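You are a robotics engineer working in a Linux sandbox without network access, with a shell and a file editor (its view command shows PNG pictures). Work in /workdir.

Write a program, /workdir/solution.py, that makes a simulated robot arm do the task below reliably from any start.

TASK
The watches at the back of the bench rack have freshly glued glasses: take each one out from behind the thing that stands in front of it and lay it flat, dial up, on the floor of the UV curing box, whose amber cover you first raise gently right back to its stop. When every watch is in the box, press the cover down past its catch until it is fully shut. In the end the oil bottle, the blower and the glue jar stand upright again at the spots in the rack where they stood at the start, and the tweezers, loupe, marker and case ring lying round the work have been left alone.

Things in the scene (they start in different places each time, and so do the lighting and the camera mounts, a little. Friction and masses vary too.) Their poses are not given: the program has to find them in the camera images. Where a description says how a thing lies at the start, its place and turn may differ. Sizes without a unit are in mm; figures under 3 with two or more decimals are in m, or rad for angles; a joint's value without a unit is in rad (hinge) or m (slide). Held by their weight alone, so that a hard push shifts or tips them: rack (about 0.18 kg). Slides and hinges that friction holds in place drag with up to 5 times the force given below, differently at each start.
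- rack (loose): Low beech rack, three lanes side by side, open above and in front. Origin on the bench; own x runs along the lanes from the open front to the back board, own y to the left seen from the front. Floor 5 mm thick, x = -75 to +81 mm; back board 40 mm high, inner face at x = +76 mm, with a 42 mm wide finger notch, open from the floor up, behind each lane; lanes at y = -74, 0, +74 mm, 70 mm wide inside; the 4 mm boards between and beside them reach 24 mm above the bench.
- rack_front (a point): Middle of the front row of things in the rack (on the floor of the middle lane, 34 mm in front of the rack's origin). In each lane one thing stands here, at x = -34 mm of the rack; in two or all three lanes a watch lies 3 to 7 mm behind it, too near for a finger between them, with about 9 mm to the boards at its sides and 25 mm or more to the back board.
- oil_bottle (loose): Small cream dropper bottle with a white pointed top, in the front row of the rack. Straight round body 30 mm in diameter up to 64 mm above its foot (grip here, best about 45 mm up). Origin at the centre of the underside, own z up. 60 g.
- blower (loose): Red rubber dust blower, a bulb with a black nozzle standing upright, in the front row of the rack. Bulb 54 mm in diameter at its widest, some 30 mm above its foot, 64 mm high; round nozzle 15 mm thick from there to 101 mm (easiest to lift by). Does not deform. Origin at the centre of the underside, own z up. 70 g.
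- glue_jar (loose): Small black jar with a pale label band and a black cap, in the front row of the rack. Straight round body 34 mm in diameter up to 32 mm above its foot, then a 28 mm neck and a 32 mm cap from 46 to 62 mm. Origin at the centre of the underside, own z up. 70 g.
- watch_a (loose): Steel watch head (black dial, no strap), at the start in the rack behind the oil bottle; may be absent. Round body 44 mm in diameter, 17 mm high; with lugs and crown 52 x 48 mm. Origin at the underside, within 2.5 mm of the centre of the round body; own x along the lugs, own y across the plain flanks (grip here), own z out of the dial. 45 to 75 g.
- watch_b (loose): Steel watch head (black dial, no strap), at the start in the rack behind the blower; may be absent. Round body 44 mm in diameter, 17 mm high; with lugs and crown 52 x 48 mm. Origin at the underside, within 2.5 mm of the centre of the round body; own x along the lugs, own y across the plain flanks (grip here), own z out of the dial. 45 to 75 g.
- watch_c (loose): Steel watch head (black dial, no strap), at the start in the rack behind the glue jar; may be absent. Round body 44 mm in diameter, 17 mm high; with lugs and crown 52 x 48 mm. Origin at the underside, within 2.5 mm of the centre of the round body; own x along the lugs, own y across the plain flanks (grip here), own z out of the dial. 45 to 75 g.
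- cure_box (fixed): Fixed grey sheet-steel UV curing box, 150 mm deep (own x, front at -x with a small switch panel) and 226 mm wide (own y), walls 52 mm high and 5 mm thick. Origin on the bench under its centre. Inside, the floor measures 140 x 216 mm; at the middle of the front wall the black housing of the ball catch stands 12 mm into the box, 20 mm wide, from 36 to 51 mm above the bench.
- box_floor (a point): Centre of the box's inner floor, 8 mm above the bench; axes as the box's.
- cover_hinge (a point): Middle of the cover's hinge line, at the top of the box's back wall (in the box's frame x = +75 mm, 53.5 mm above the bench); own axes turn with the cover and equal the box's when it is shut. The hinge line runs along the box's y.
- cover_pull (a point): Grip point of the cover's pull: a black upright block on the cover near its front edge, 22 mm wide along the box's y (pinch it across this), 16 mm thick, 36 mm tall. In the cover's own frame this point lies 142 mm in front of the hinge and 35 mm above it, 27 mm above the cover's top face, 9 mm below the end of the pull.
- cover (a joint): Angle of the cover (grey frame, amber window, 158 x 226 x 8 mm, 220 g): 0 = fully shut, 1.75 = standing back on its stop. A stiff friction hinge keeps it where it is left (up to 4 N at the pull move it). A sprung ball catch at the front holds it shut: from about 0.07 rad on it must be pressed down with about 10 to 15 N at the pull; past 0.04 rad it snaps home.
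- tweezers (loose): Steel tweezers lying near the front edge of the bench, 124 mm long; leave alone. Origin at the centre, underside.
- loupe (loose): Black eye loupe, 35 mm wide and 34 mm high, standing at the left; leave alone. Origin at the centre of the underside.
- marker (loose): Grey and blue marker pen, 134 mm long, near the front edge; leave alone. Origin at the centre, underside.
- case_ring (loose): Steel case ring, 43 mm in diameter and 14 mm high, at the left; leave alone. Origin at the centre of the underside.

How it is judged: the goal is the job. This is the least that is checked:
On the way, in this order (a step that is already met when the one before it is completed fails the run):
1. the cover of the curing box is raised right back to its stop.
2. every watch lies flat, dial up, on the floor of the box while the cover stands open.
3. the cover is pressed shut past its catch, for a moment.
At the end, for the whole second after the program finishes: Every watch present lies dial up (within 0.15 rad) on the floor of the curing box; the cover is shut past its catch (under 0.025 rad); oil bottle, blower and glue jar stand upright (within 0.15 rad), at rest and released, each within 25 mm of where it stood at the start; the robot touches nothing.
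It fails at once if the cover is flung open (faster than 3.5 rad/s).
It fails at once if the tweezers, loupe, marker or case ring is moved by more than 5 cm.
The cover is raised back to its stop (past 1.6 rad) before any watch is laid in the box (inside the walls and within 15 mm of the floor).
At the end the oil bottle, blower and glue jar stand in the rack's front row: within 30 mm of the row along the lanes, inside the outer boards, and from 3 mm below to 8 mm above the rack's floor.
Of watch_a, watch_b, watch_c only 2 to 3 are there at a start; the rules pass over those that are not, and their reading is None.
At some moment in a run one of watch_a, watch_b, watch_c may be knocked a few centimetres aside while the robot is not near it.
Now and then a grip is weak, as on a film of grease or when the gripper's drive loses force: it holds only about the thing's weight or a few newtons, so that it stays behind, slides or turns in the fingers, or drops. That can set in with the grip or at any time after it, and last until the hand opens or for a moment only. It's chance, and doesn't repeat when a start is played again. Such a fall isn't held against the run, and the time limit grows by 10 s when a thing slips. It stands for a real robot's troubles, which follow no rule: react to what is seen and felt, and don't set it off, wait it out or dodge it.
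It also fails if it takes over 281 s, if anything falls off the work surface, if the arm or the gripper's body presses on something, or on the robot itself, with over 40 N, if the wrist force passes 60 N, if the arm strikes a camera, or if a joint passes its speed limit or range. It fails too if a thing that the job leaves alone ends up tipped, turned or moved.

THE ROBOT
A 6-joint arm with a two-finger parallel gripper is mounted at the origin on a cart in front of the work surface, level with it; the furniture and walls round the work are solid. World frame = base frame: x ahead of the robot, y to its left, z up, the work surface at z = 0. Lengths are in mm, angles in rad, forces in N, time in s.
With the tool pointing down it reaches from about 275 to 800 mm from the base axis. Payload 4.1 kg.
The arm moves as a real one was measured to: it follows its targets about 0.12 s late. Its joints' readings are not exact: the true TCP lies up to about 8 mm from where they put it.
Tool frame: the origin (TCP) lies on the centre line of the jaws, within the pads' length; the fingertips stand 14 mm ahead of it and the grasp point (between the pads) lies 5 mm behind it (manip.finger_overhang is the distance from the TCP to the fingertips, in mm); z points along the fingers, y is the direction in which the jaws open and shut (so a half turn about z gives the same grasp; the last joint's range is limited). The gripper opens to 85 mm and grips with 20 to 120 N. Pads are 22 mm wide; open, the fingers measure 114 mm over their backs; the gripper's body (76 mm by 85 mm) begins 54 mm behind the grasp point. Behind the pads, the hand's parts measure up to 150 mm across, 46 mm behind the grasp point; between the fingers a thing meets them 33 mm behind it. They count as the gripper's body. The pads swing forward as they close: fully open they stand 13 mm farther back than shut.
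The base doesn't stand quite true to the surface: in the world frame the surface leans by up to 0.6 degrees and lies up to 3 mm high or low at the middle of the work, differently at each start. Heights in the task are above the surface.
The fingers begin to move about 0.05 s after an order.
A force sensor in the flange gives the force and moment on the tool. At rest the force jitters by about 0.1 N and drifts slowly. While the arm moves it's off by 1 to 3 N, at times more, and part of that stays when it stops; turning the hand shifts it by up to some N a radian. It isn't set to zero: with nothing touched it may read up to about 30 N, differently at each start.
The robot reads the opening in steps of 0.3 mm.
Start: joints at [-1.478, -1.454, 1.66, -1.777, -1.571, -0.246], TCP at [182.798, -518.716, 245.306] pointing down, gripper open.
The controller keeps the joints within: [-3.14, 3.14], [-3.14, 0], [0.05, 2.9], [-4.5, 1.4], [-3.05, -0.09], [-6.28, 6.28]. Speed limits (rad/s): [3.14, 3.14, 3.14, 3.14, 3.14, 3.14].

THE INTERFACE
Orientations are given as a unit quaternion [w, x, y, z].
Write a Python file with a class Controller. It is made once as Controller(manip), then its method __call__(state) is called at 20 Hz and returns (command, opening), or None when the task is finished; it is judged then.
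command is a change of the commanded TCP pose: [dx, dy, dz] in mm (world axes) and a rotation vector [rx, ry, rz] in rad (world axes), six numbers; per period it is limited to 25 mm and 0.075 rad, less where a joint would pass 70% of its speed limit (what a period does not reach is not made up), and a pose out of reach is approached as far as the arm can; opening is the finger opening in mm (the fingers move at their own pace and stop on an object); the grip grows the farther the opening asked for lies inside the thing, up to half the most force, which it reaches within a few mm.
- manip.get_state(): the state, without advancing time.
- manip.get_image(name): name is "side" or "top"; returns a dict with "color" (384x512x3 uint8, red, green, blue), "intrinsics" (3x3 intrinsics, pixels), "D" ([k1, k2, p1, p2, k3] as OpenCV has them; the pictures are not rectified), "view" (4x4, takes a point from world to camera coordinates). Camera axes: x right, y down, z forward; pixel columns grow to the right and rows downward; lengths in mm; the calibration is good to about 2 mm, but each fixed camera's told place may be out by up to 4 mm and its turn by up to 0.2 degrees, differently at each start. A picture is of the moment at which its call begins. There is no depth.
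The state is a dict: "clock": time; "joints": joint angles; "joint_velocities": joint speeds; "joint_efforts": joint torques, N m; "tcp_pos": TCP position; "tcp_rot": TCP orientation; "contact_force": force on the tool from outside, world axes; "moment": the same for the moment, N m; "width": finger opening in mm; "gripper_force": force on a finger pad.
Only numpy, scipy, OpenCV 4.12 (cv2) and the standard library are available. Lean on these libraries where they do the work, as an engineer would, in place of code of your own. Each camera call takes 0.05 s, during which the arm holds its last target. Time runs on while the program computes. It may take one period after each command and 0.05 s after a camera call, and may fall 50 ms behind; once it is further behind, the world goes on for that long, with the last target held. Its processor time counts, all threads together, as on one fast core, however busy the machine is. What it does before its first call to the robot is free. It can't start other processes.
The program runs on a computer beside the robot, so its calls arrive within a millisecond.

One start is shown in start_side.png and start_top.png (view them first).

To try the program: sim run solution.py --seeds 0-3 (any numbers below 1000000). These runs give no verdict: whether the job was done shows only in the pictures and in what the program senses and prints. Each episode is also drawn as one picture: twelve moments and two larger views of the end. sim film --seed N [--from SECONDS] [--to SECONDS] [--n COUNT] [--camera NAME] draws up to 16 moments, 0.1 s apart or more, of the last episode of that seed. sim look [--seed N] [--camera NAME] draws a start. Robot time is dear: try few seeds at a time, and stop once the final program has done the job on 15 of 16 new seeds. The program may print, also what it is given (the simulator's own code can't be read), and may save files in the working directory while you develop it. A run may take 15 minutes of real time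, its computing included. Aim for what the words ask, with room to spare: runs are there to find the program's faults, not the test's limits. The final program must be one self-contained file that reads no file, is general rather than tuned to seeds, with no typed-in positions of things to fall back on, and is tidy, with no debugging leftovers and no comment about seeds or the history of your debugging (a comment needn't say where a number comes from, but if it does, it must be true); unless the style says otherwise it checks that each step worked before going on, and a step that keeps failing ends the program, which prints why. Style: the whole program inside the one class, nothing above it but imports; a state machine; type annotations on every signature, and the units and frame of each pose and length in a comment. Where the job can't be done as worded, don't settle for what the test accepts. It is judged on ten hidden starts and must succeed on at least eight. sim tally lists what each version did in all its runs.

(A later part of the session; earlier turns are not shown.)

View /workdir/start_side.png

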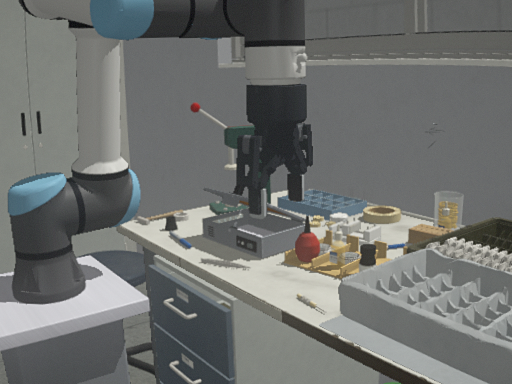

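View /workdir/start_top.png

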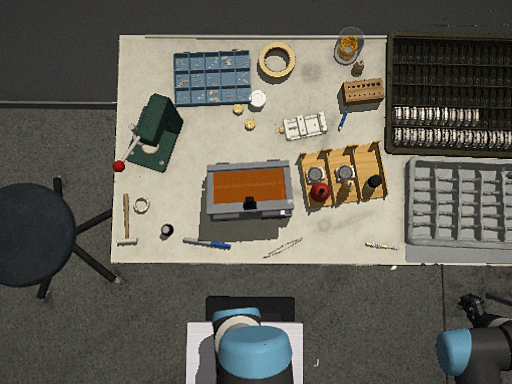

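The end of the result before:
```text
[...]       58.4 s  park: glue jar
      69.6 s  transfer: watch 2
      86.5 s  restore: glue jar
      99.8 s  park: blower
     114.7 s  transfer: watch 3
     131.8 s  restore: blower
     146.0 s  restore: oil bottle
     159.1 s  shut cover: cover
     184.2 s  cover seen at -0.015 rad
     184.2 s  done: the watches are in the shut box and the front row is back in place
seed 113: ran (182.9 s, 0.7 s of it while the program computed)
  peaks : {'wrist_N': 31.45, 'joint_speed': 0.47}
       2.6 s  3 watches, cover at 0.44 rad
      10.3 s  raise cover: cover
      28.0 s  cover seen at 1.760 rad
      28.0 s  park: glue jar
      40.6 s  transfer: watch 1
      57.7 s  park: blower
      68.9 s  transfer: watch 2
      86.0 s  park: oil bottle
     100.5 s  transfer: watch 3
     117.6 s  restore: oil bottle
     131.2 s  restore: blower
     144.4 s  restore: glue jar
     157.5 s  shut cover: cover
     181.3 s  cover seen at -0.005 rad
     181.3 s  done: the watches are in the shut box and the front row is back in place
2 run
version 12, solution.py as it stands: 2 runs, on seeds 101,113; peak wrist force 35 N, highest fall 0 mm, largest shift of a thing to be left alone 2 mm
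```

```bash
cd /workdir && sim run solution.py --seeds 300-315 > final2.txt; grep -v -e 's  park: [a-z ]*$' -e 's  restore: [a-z ]*$' -e 'transfer: watch .$' -e 'cover: cover$' -e drawn -e printed final2.txt; sim tally | tail -3
```

```text
seed 300: ran (142.78 s, 0.73 s of it while the program computed)
  peaks (forces smoothed over 0.04 s; joint_speed as a share of its limit): {'wrist_N': 36.06, 'joint_speed': 0.48}
       2.6 s  2 watches, cover at 0.40 rad
      28.9 s  cover seen at 1.760 rad
     141.2 s  cover seen at -0.015 rad
     141.2 s  done: the watches are in the shut box and the front row is back in place
seed 301: ran (186.55 s, 0.6 s of it while the program computed)
  peaks (forces smoothed over 0.04 s; joint_speed as a share of its limit): {'wrist_N': 31.48, 'joint_speed': 0.57}
       2.6 s  3 watches, cover at 0.69 rad
      28.2 s  cover seen at 1.755 rad
     185.0 s  cover seen at -0.015 rad
     185.0 s  done: the watches are in the shut box and the front row is back in place
seed 302: ran (192.4 s, 0.9 s of it while the program computed)
  peaks (forces smoothed over 0.04 s; joint_speed as a share of its limit): {'wrist_N': 37.1, 'joint_speed': 0.4}
       2.6 s  3 watches, cover at 0.29 rad
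      28.6 s  cover seen at 1.745 rad
      78.2 s  the grip is weak
      80.7 s  transfer: watch 2 (try 2)
     190.8 s  cover seen at -0.005 rad
     190.8 s  done: the watches are in the shut box and the front row is back in place
seed 303: ran (141.24 s, 0.79 s of it while the program computed)
  peaks (forces smoothed over 0.04 s; joint_speed as a share of its limit): {'wrist_N': 36.64, 'joint_speed': 0.39}
       2.6 s  2 watches, cover at 0.55 rad
      29.1 s  cover seen at 1.765 rad
     139.7 s  cover seen at -0.015 rad
     139.7 s  done: the watches are in the shut box and the front row is back in place
seed 304: ran (139.96 s, 0.61 s of it while the program computed)
  peaks (forces smoothed over 0.04 s; joint_speed as a share of its limit): {'wrist_N': 35.39, 'joint_speed': 0.39}
       2.6 s  2 watches, cover at 0.47 rad
      27.9 s  cover seen at 1.770 rad
     138.5 s  cover seen at -0.010 rad
     138.5 s  done: the watches are in the shut box and the front row is back in place
seed 305: ran (161.17 s, 0.88 s of it while the program computed)
  peaks (forces smoothed over 0.04 s; joint_speed as a share of its limit): {'wrist_N': 34.88, 'joint_speed': 0.49}
       2.6 s  3 watches, cover at 0.33 rad
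      29.3 s  cover seen at 1.765 rad
     159.7 s  cover seen at -0.000 rad
     159.7 s  done: the watches are in the shut box and the front row is back in place
seed 306: ran (181.57 s, 0.72 s of it while the program computed)
  peaks (forces smoothed over 0.04 s; joint_speed as a share of its limit): {'wrist_N': 35.48, 'joint_speed': 0.54}
       2.6 s  3 watches, cover at 0.49 rad
      28.4 s  cover seen at 1.775 rad
     180.1 s  cover seen at 0.005 rad
     180.1 s  done: the watches are in the shut box and the front row is back in place
seed 307: ran (184.81 s, 1.06 s of it while the program computed)
  peaks (forces smoothed over 0.04 s; joint_speed as a share of its limit): {'wrist_N': 36.49, 'joint_speed': 0.5}
       2.6 s  3 watches, cover at 0.62 rad
      28.7 s  cover seen at 1.765 rad
     183.2 s  cover seen at 0.005 rad
     183.2 s  done: the watches are in the shut box and the front row is back in place
seed 308: ran (187.77 s, 1.02 s of it while the program computed)
  peaks (forces smoothed over 0.04 s; joint_speed as a share of its limit): {'wrist_N': 36.66, 'joint_speed': 0.45}
       2.6 s  3 watches, cover at 0.34 rad
      28.6 s  cover seen at 1.740 rad
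     186.3 s  cover seen at -0.020 rad
     186.3 s  done: the watches are in the shut box and the front row is back in place
seed 309: ran (135.27 s, 0.47 s of it while the program computed)
  peaks (forces smoothed over 0.04 s; joint_speed as a share of its limit): {'wrist_N': 32.53, 'joint_speed': 0.39}
       2.6 s  2 watches, cover at 0.36 rad
      28.6 s  cover seen at 1.760 rad
     133.7 s  cover seen at -0.015 rad
     133.7 s  done: the watches are in the shut box and the front row is back in place
seed 310: ran (141.63 s, 0.83 s of it while the program computed)
  peaks (forces smoothed over 0.04 s; joint_speed as a share of its limit): {'wrist_N': 34.76, 'joint_speed': 0.37}
       2.6 s  2 watches, cover at 0.50 rad
      28.0 s  cover seen at 1.765 rad
     140.0 s  cover seen at 0.005 rad
     140.0 s  done: the watches are in the shut box and the front row is back in place
seed 311: ran (191.49 s, 1.09 s of it while the program computed)
  peaks (forces smoothed over 0.04 s; joint_speed as a share of its limit): {'wrist_N': 37.11, 'joint_speed': 0.38}
       2.6 s  3 watches, cover at 0.67 rad
      27.7 s  cover seen at 1.770 rad
     189.9 s  cover seen at 0.005 rad
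     189.9 s  done: the watches are in the shut box and the front row is back in place
seed 312: ran (139.03 s, 1.03 s of it while the program computed)
  peaks (forces smoothed over 0.04 s; joint_speed as a share of its limit): {'wrist_N': 36.8, 'joint_speed': 0.48}
       2.6 s  2 watches, cover at 0.67 rad
      29.0 s  cover seen at 1.760 rad
     137.4 s  cover seen at -0.005 rad
     137.4 s  done: the watches are in the shut box and the front row is back in place
seed 313: ran (141.66 s, 0.76 s of it while the program computed)
  peaks (forces smoothed over 0.04 s; joint_speed as a share of its limit): {'wrist_N': 36.41, 'joint_speed': 0.43}
       2.6 s  2 watches, cover at 0.71 rad
      28.7 s  cover seen at 1.765 rad
     140.2 s  cover seen at -0.010 rad
     140.2 s  done: the watches are in the shut box and the front row is back in place
seed 314: ran (148.93 s, 0.68 s of it while the program computed)
  peaks (forces smoothed over 0.04 s; joint_speed as a share of its limit): {'wrist_N': 35.34, 'joint_speed': 0.42}
       2.6 s  2 watches, cover at 0.30 rad
      28.8 s  cover seen at 1.745 rad
     147.4 s  cover seen at -0.010 rad
     147.4 s  done: the watches are in the shut box and the front row is back in place
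seed 315: ran (140.29 s, 0.69 s of it while the program computed)
  peaks (forces smoothed over 0.04 s; joint_speed as a share of its limit): {'wrist_N': 35.03, 'joint_speed': 0.39}
       2.6 s  2 watches, cover at 0.69 rad
      27.5 s  cover seen at 1.760 rad
     138.7 s  cover seen at -0.005 rad
     138.7 s  done: the watches are in the shut box and the front row is back in place
16 run
version 10, solution.py: 16 runs, on seeds 100-115; peak wrist force 38 N, highest fall 0 mm, largest shift of a thing to be left alone 32 mm
version 11, dev3.py: 40 runs, on seeds 16,18,101,113,200-235; peak wrist force 1 N, highest fall 0 mm, largest shift of a thing to be left alone 0 mm
version 12, solution.py as it stands: 18 runs, on seeds 101,113,300-315; peak wrist force 37 N, highest fall 3 mm, largest shift of a thing to be left alone 3 mm
```

```bash
cd /workdir && grep -e drawn final2.txt | head -3; python3 - <<'E'
import re,cv2,numpy as np
t=open('final2.txt').read()
ps=re.findall(r'(\S+\.png)',t)
print(len(ps),ps[:2])
top=[];side=[]
for s,p in zip(range(300,316),ps):
    im=cv2.imread(p)
    a=cv2.resize(im[800:995,140:490],None,fx=1.35,fy=1.35,interpolation=cv2.INTER_CUBIC); b=cv2.resize(im[865:1030,760:1080],None,fx=1.5,fy=1.5,interpolation=cv2.INTER_CUBIC)
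    for x in (a,b): cv2.putText(x,str(s),(4,18),0,.6,(0,255,0),2)
    top.append(a);side.append(b)
for n,l in (('top',top),('side',side)):
    cv2.imwrite(f'end_{n}.png',np.vstack([np.hstack(l[i:i+4]) for i in range(0,16,4)]))
E
```

View /workdir/end_top.png

View /workdir/end_side.png

```text
seed 300 drawn, picture: /workdir/pics/film_120_300.png
seed 301 drawn, picture: /workdir/pics/film_120_301.png
seed 302 drawn, picture: /workdir/pics/film_120_302.png
16 ['/workdir/pics/film_120_300.png', '/workdir/pics/film_120_301.png']
```

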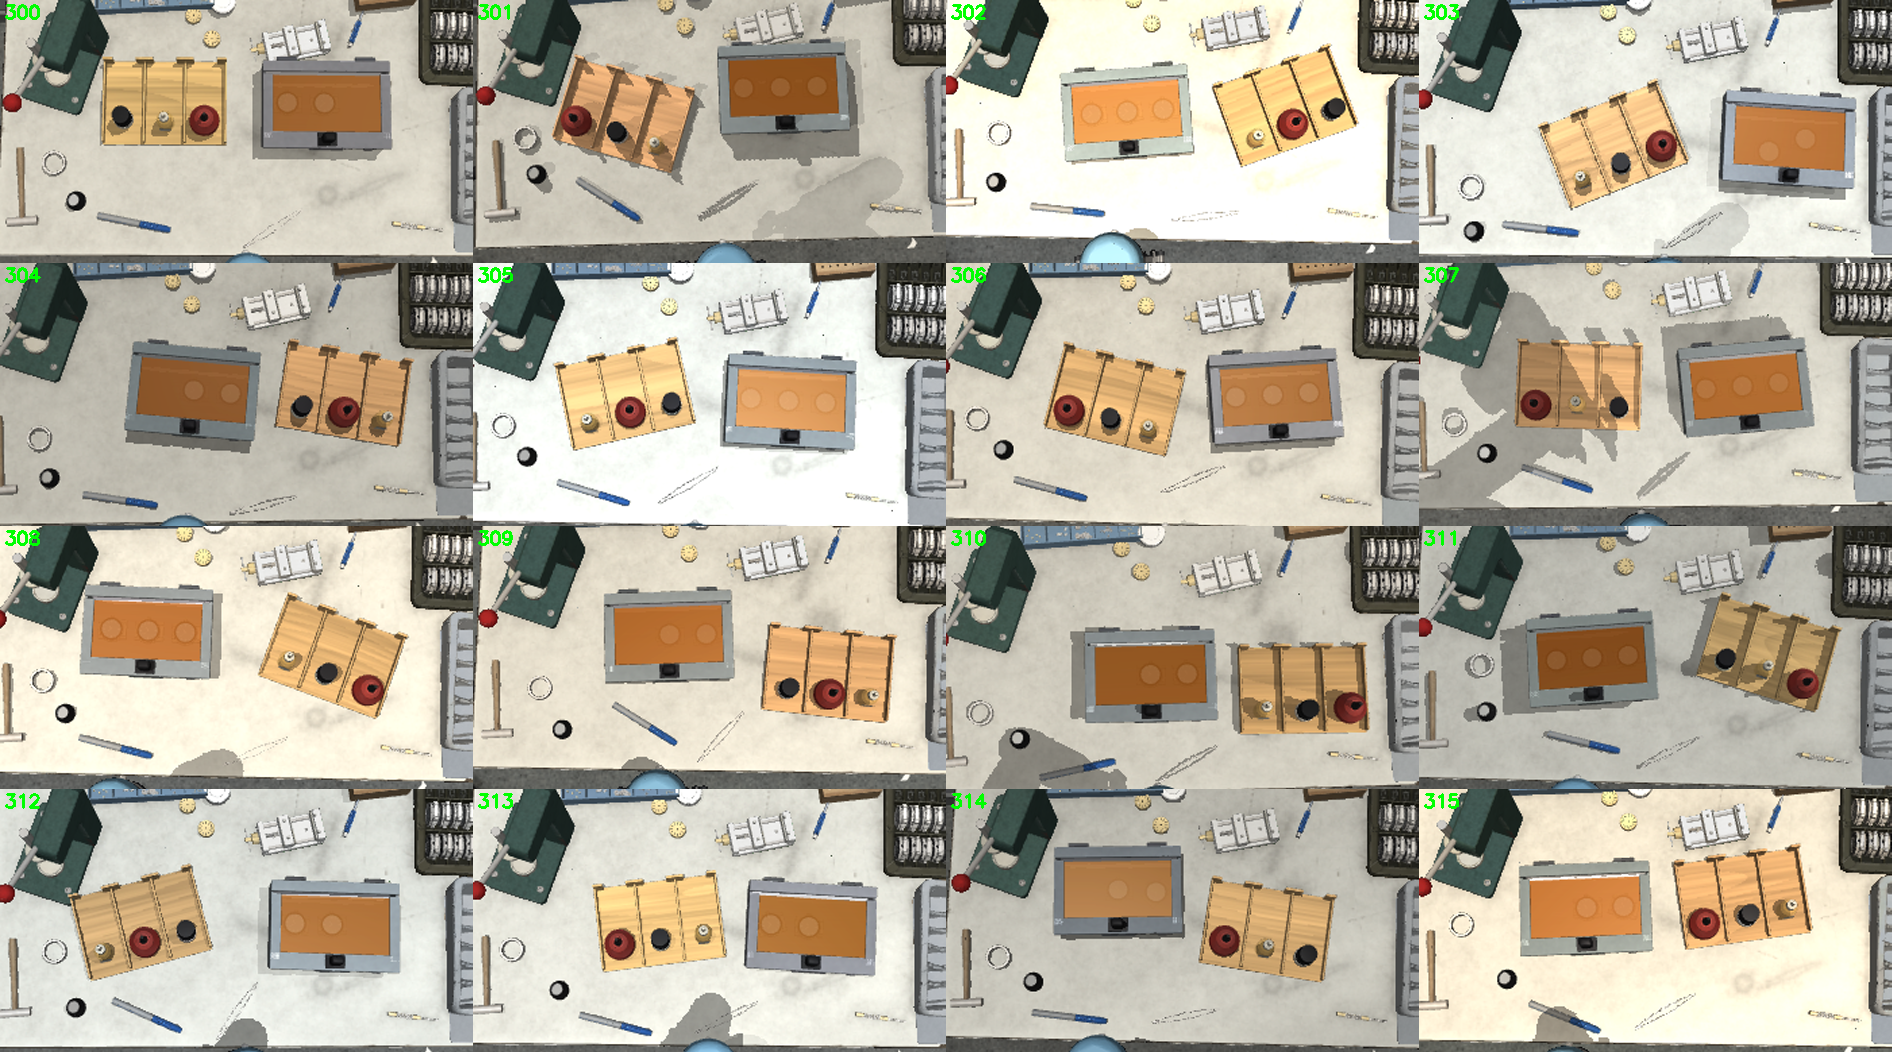

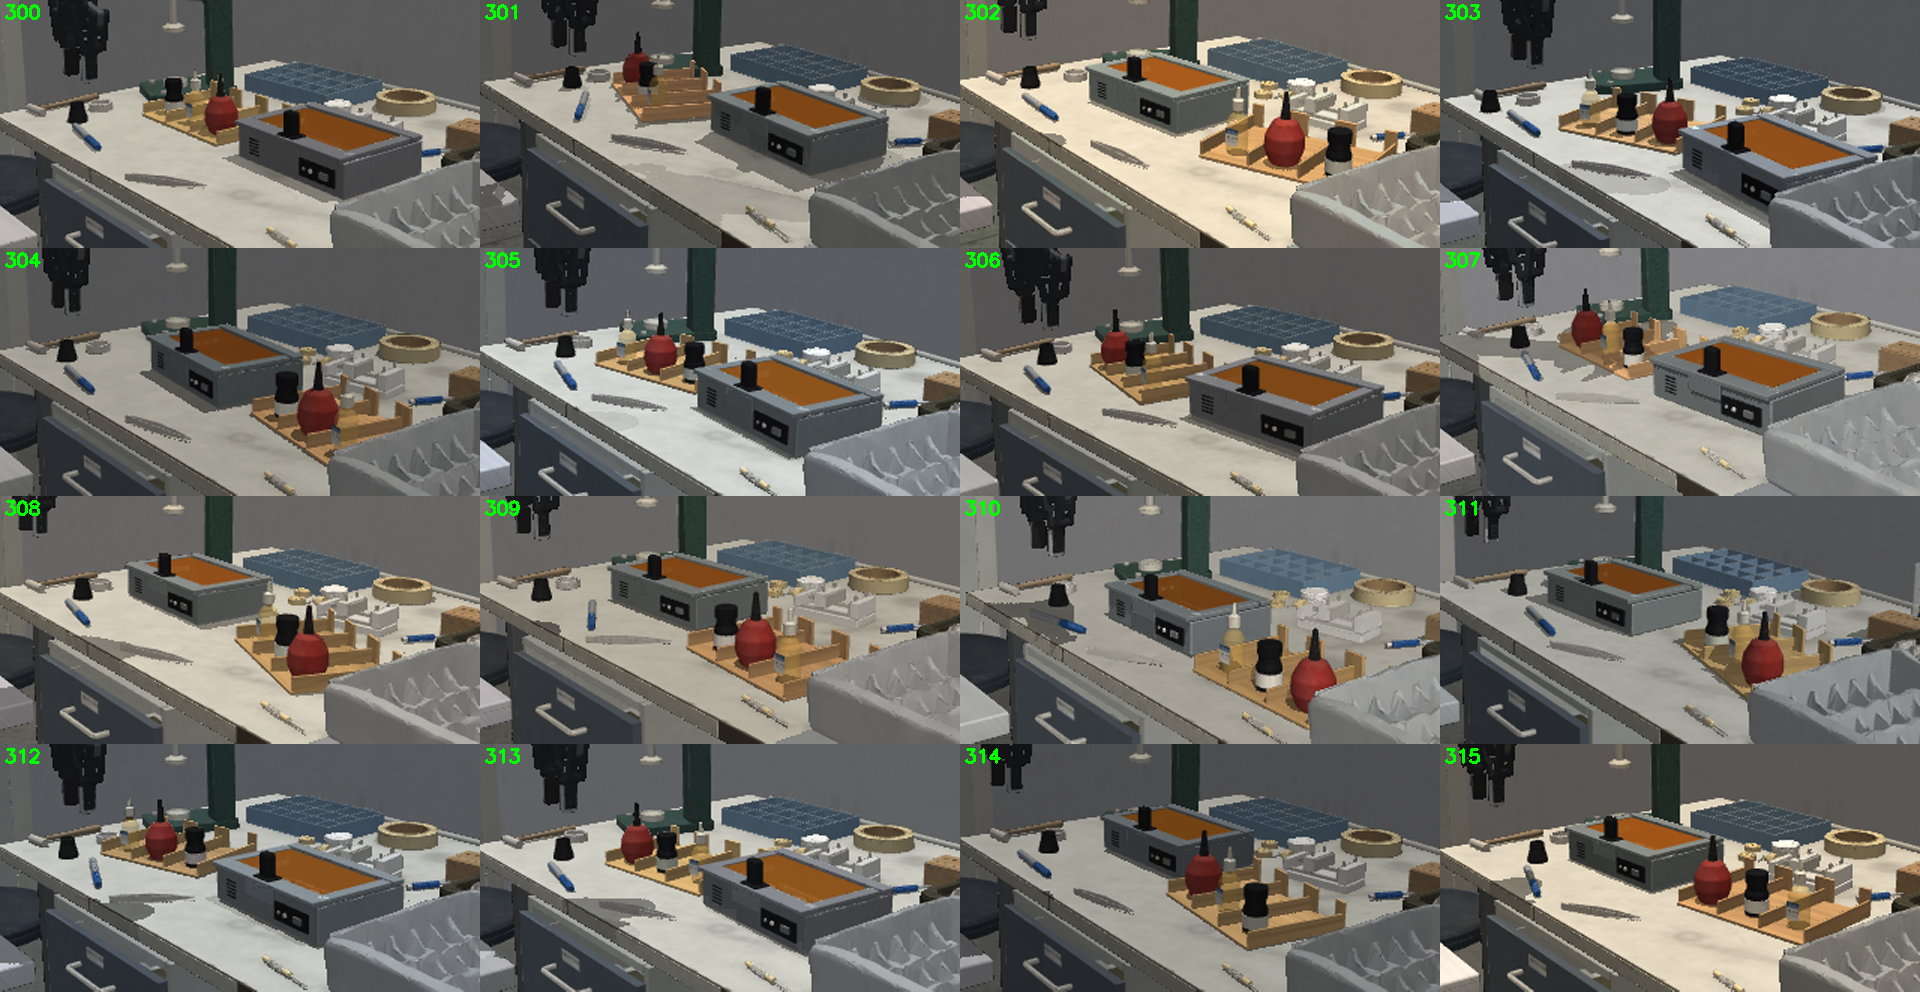

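```bash
cd /workdir && for s in $(seq 300 315); do sim film --seed $s --from 0 --to 0.1 --n 1 --camera top; done > st.txt; head -2 st.txt; python3 - <<'E'
import re,cv2,numpy as np
ps=re.findall(r'(\S+\.png)',open('final2.txt').read())
ss=re.findall(r'(\S+\.png)',open('st.txt').read())
out=[]
for s,p,q in zip(range(300,316),ps,ss):
    e=cv2.imread(p)[675:1125,:600]; b=cv2.imread(q)[:450,:600]
    ge=cv2.cvtColor(e,6); gb=cv2.cvtColor(b,6)
    o=np.dstack([ge,ge,gb])[125:320,130:490]
    o=cv2.resize(o,None,fx=1.35,fy=1.35,interpolation=cv2.INTER_CUBIC)
    cv2.putText(o,str(s),(4,18),0,.6,(0,255,0),2); out.append(o)
cv2.imwrite('ov.png',np.vstack([np.hstack(out[i:i+4]) for i in range(0,16,4)]))
E
grep -A22 '^seed 305: ran' final2.txt; head -20 solution.py; wc -l solution.py
```

View /workdir/ov.png

```text
picture: /workdir/pics/part_18_300.png
picture: /workdir/pics/part_19_301.png
seed 305: ran (161.17 s, 0.88 s of it while the program computed)
  peaks (forces smoothed over 0.04 s; joint_speed as a share of its limit): {'wrist_N': 34.88, 'joint_speed': 0.49}
  printed:
       2.6 s  3 watches, cover at 0.33 rad
      11.2 s  raise cover: cover
      29.3 s  cover seen at 1.765 rad
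      29.3 s  park: glue jar
      41.8 s  transfer: watch 1
      59.7 s  park: blower
      71.1 s  transfer: watch 2
      88.4 s  transfer: watch 3
     110.0 s  restore: blower
     123.5 s  restore: glue jar
     136.8 s  shut cover: cover
     159.7 s  cover seen at -0.000 rad
     159.7 s  done: the watches are in the shut box and the front row is back in place
seed 306: ran (181.57 s, 0.72 s of it while the program computed)
  peaks (forces smoothed over 0.04 s; joint_speed as a share of its limit): {'wrist_N': 35.48, 'joint_speed': 0.54}
  printed:
       2.6 s  3 watches, cover at 0.49 rad
      10.2 s  raise cover: cover
      28.4 s  cover seen at 1.775 rad
      28.4 s  park: oil bottle
import itertools
from collections import Counter
from typing import Any, Callable, Generator, Iterable, Optional, Sequence

import cv2
import numpy as np
from scipy.optimize import least_squares
from scipy.spatial import KDTree
from scipy.spatial.transform import Rotation


class Controller:
    """Raises the cover, moves the watches from the rack into the box and shuts the cover.

    A state machine: each state is a generator that yields once per control period and returns
    the name of the next state. Every action leads back to "inspect", which looks at the bench,
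    sees what the action achieved and chooses the next one.

    Lengths are in mm, angles in rad, forces in N, times in s. The frames are
      robot: the world frame as the arm's readings give it;
1103 solution.py
```

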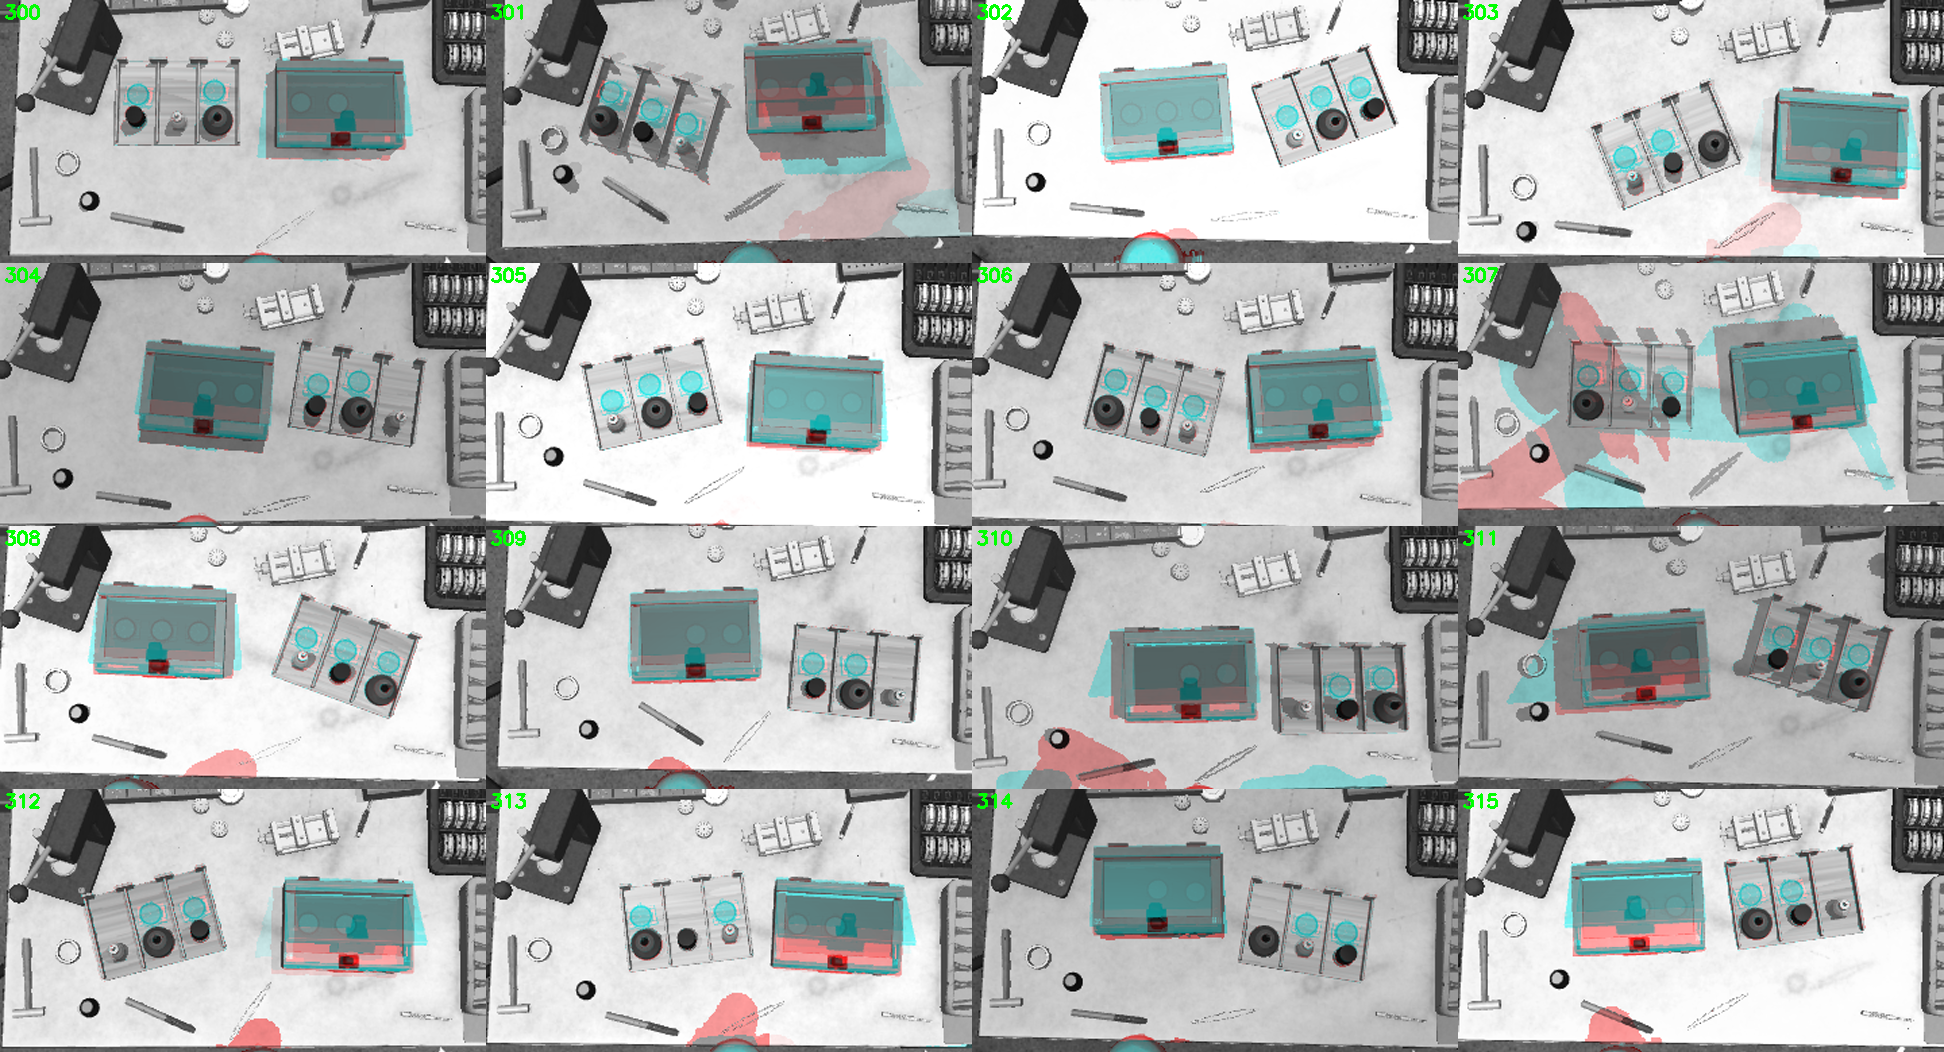

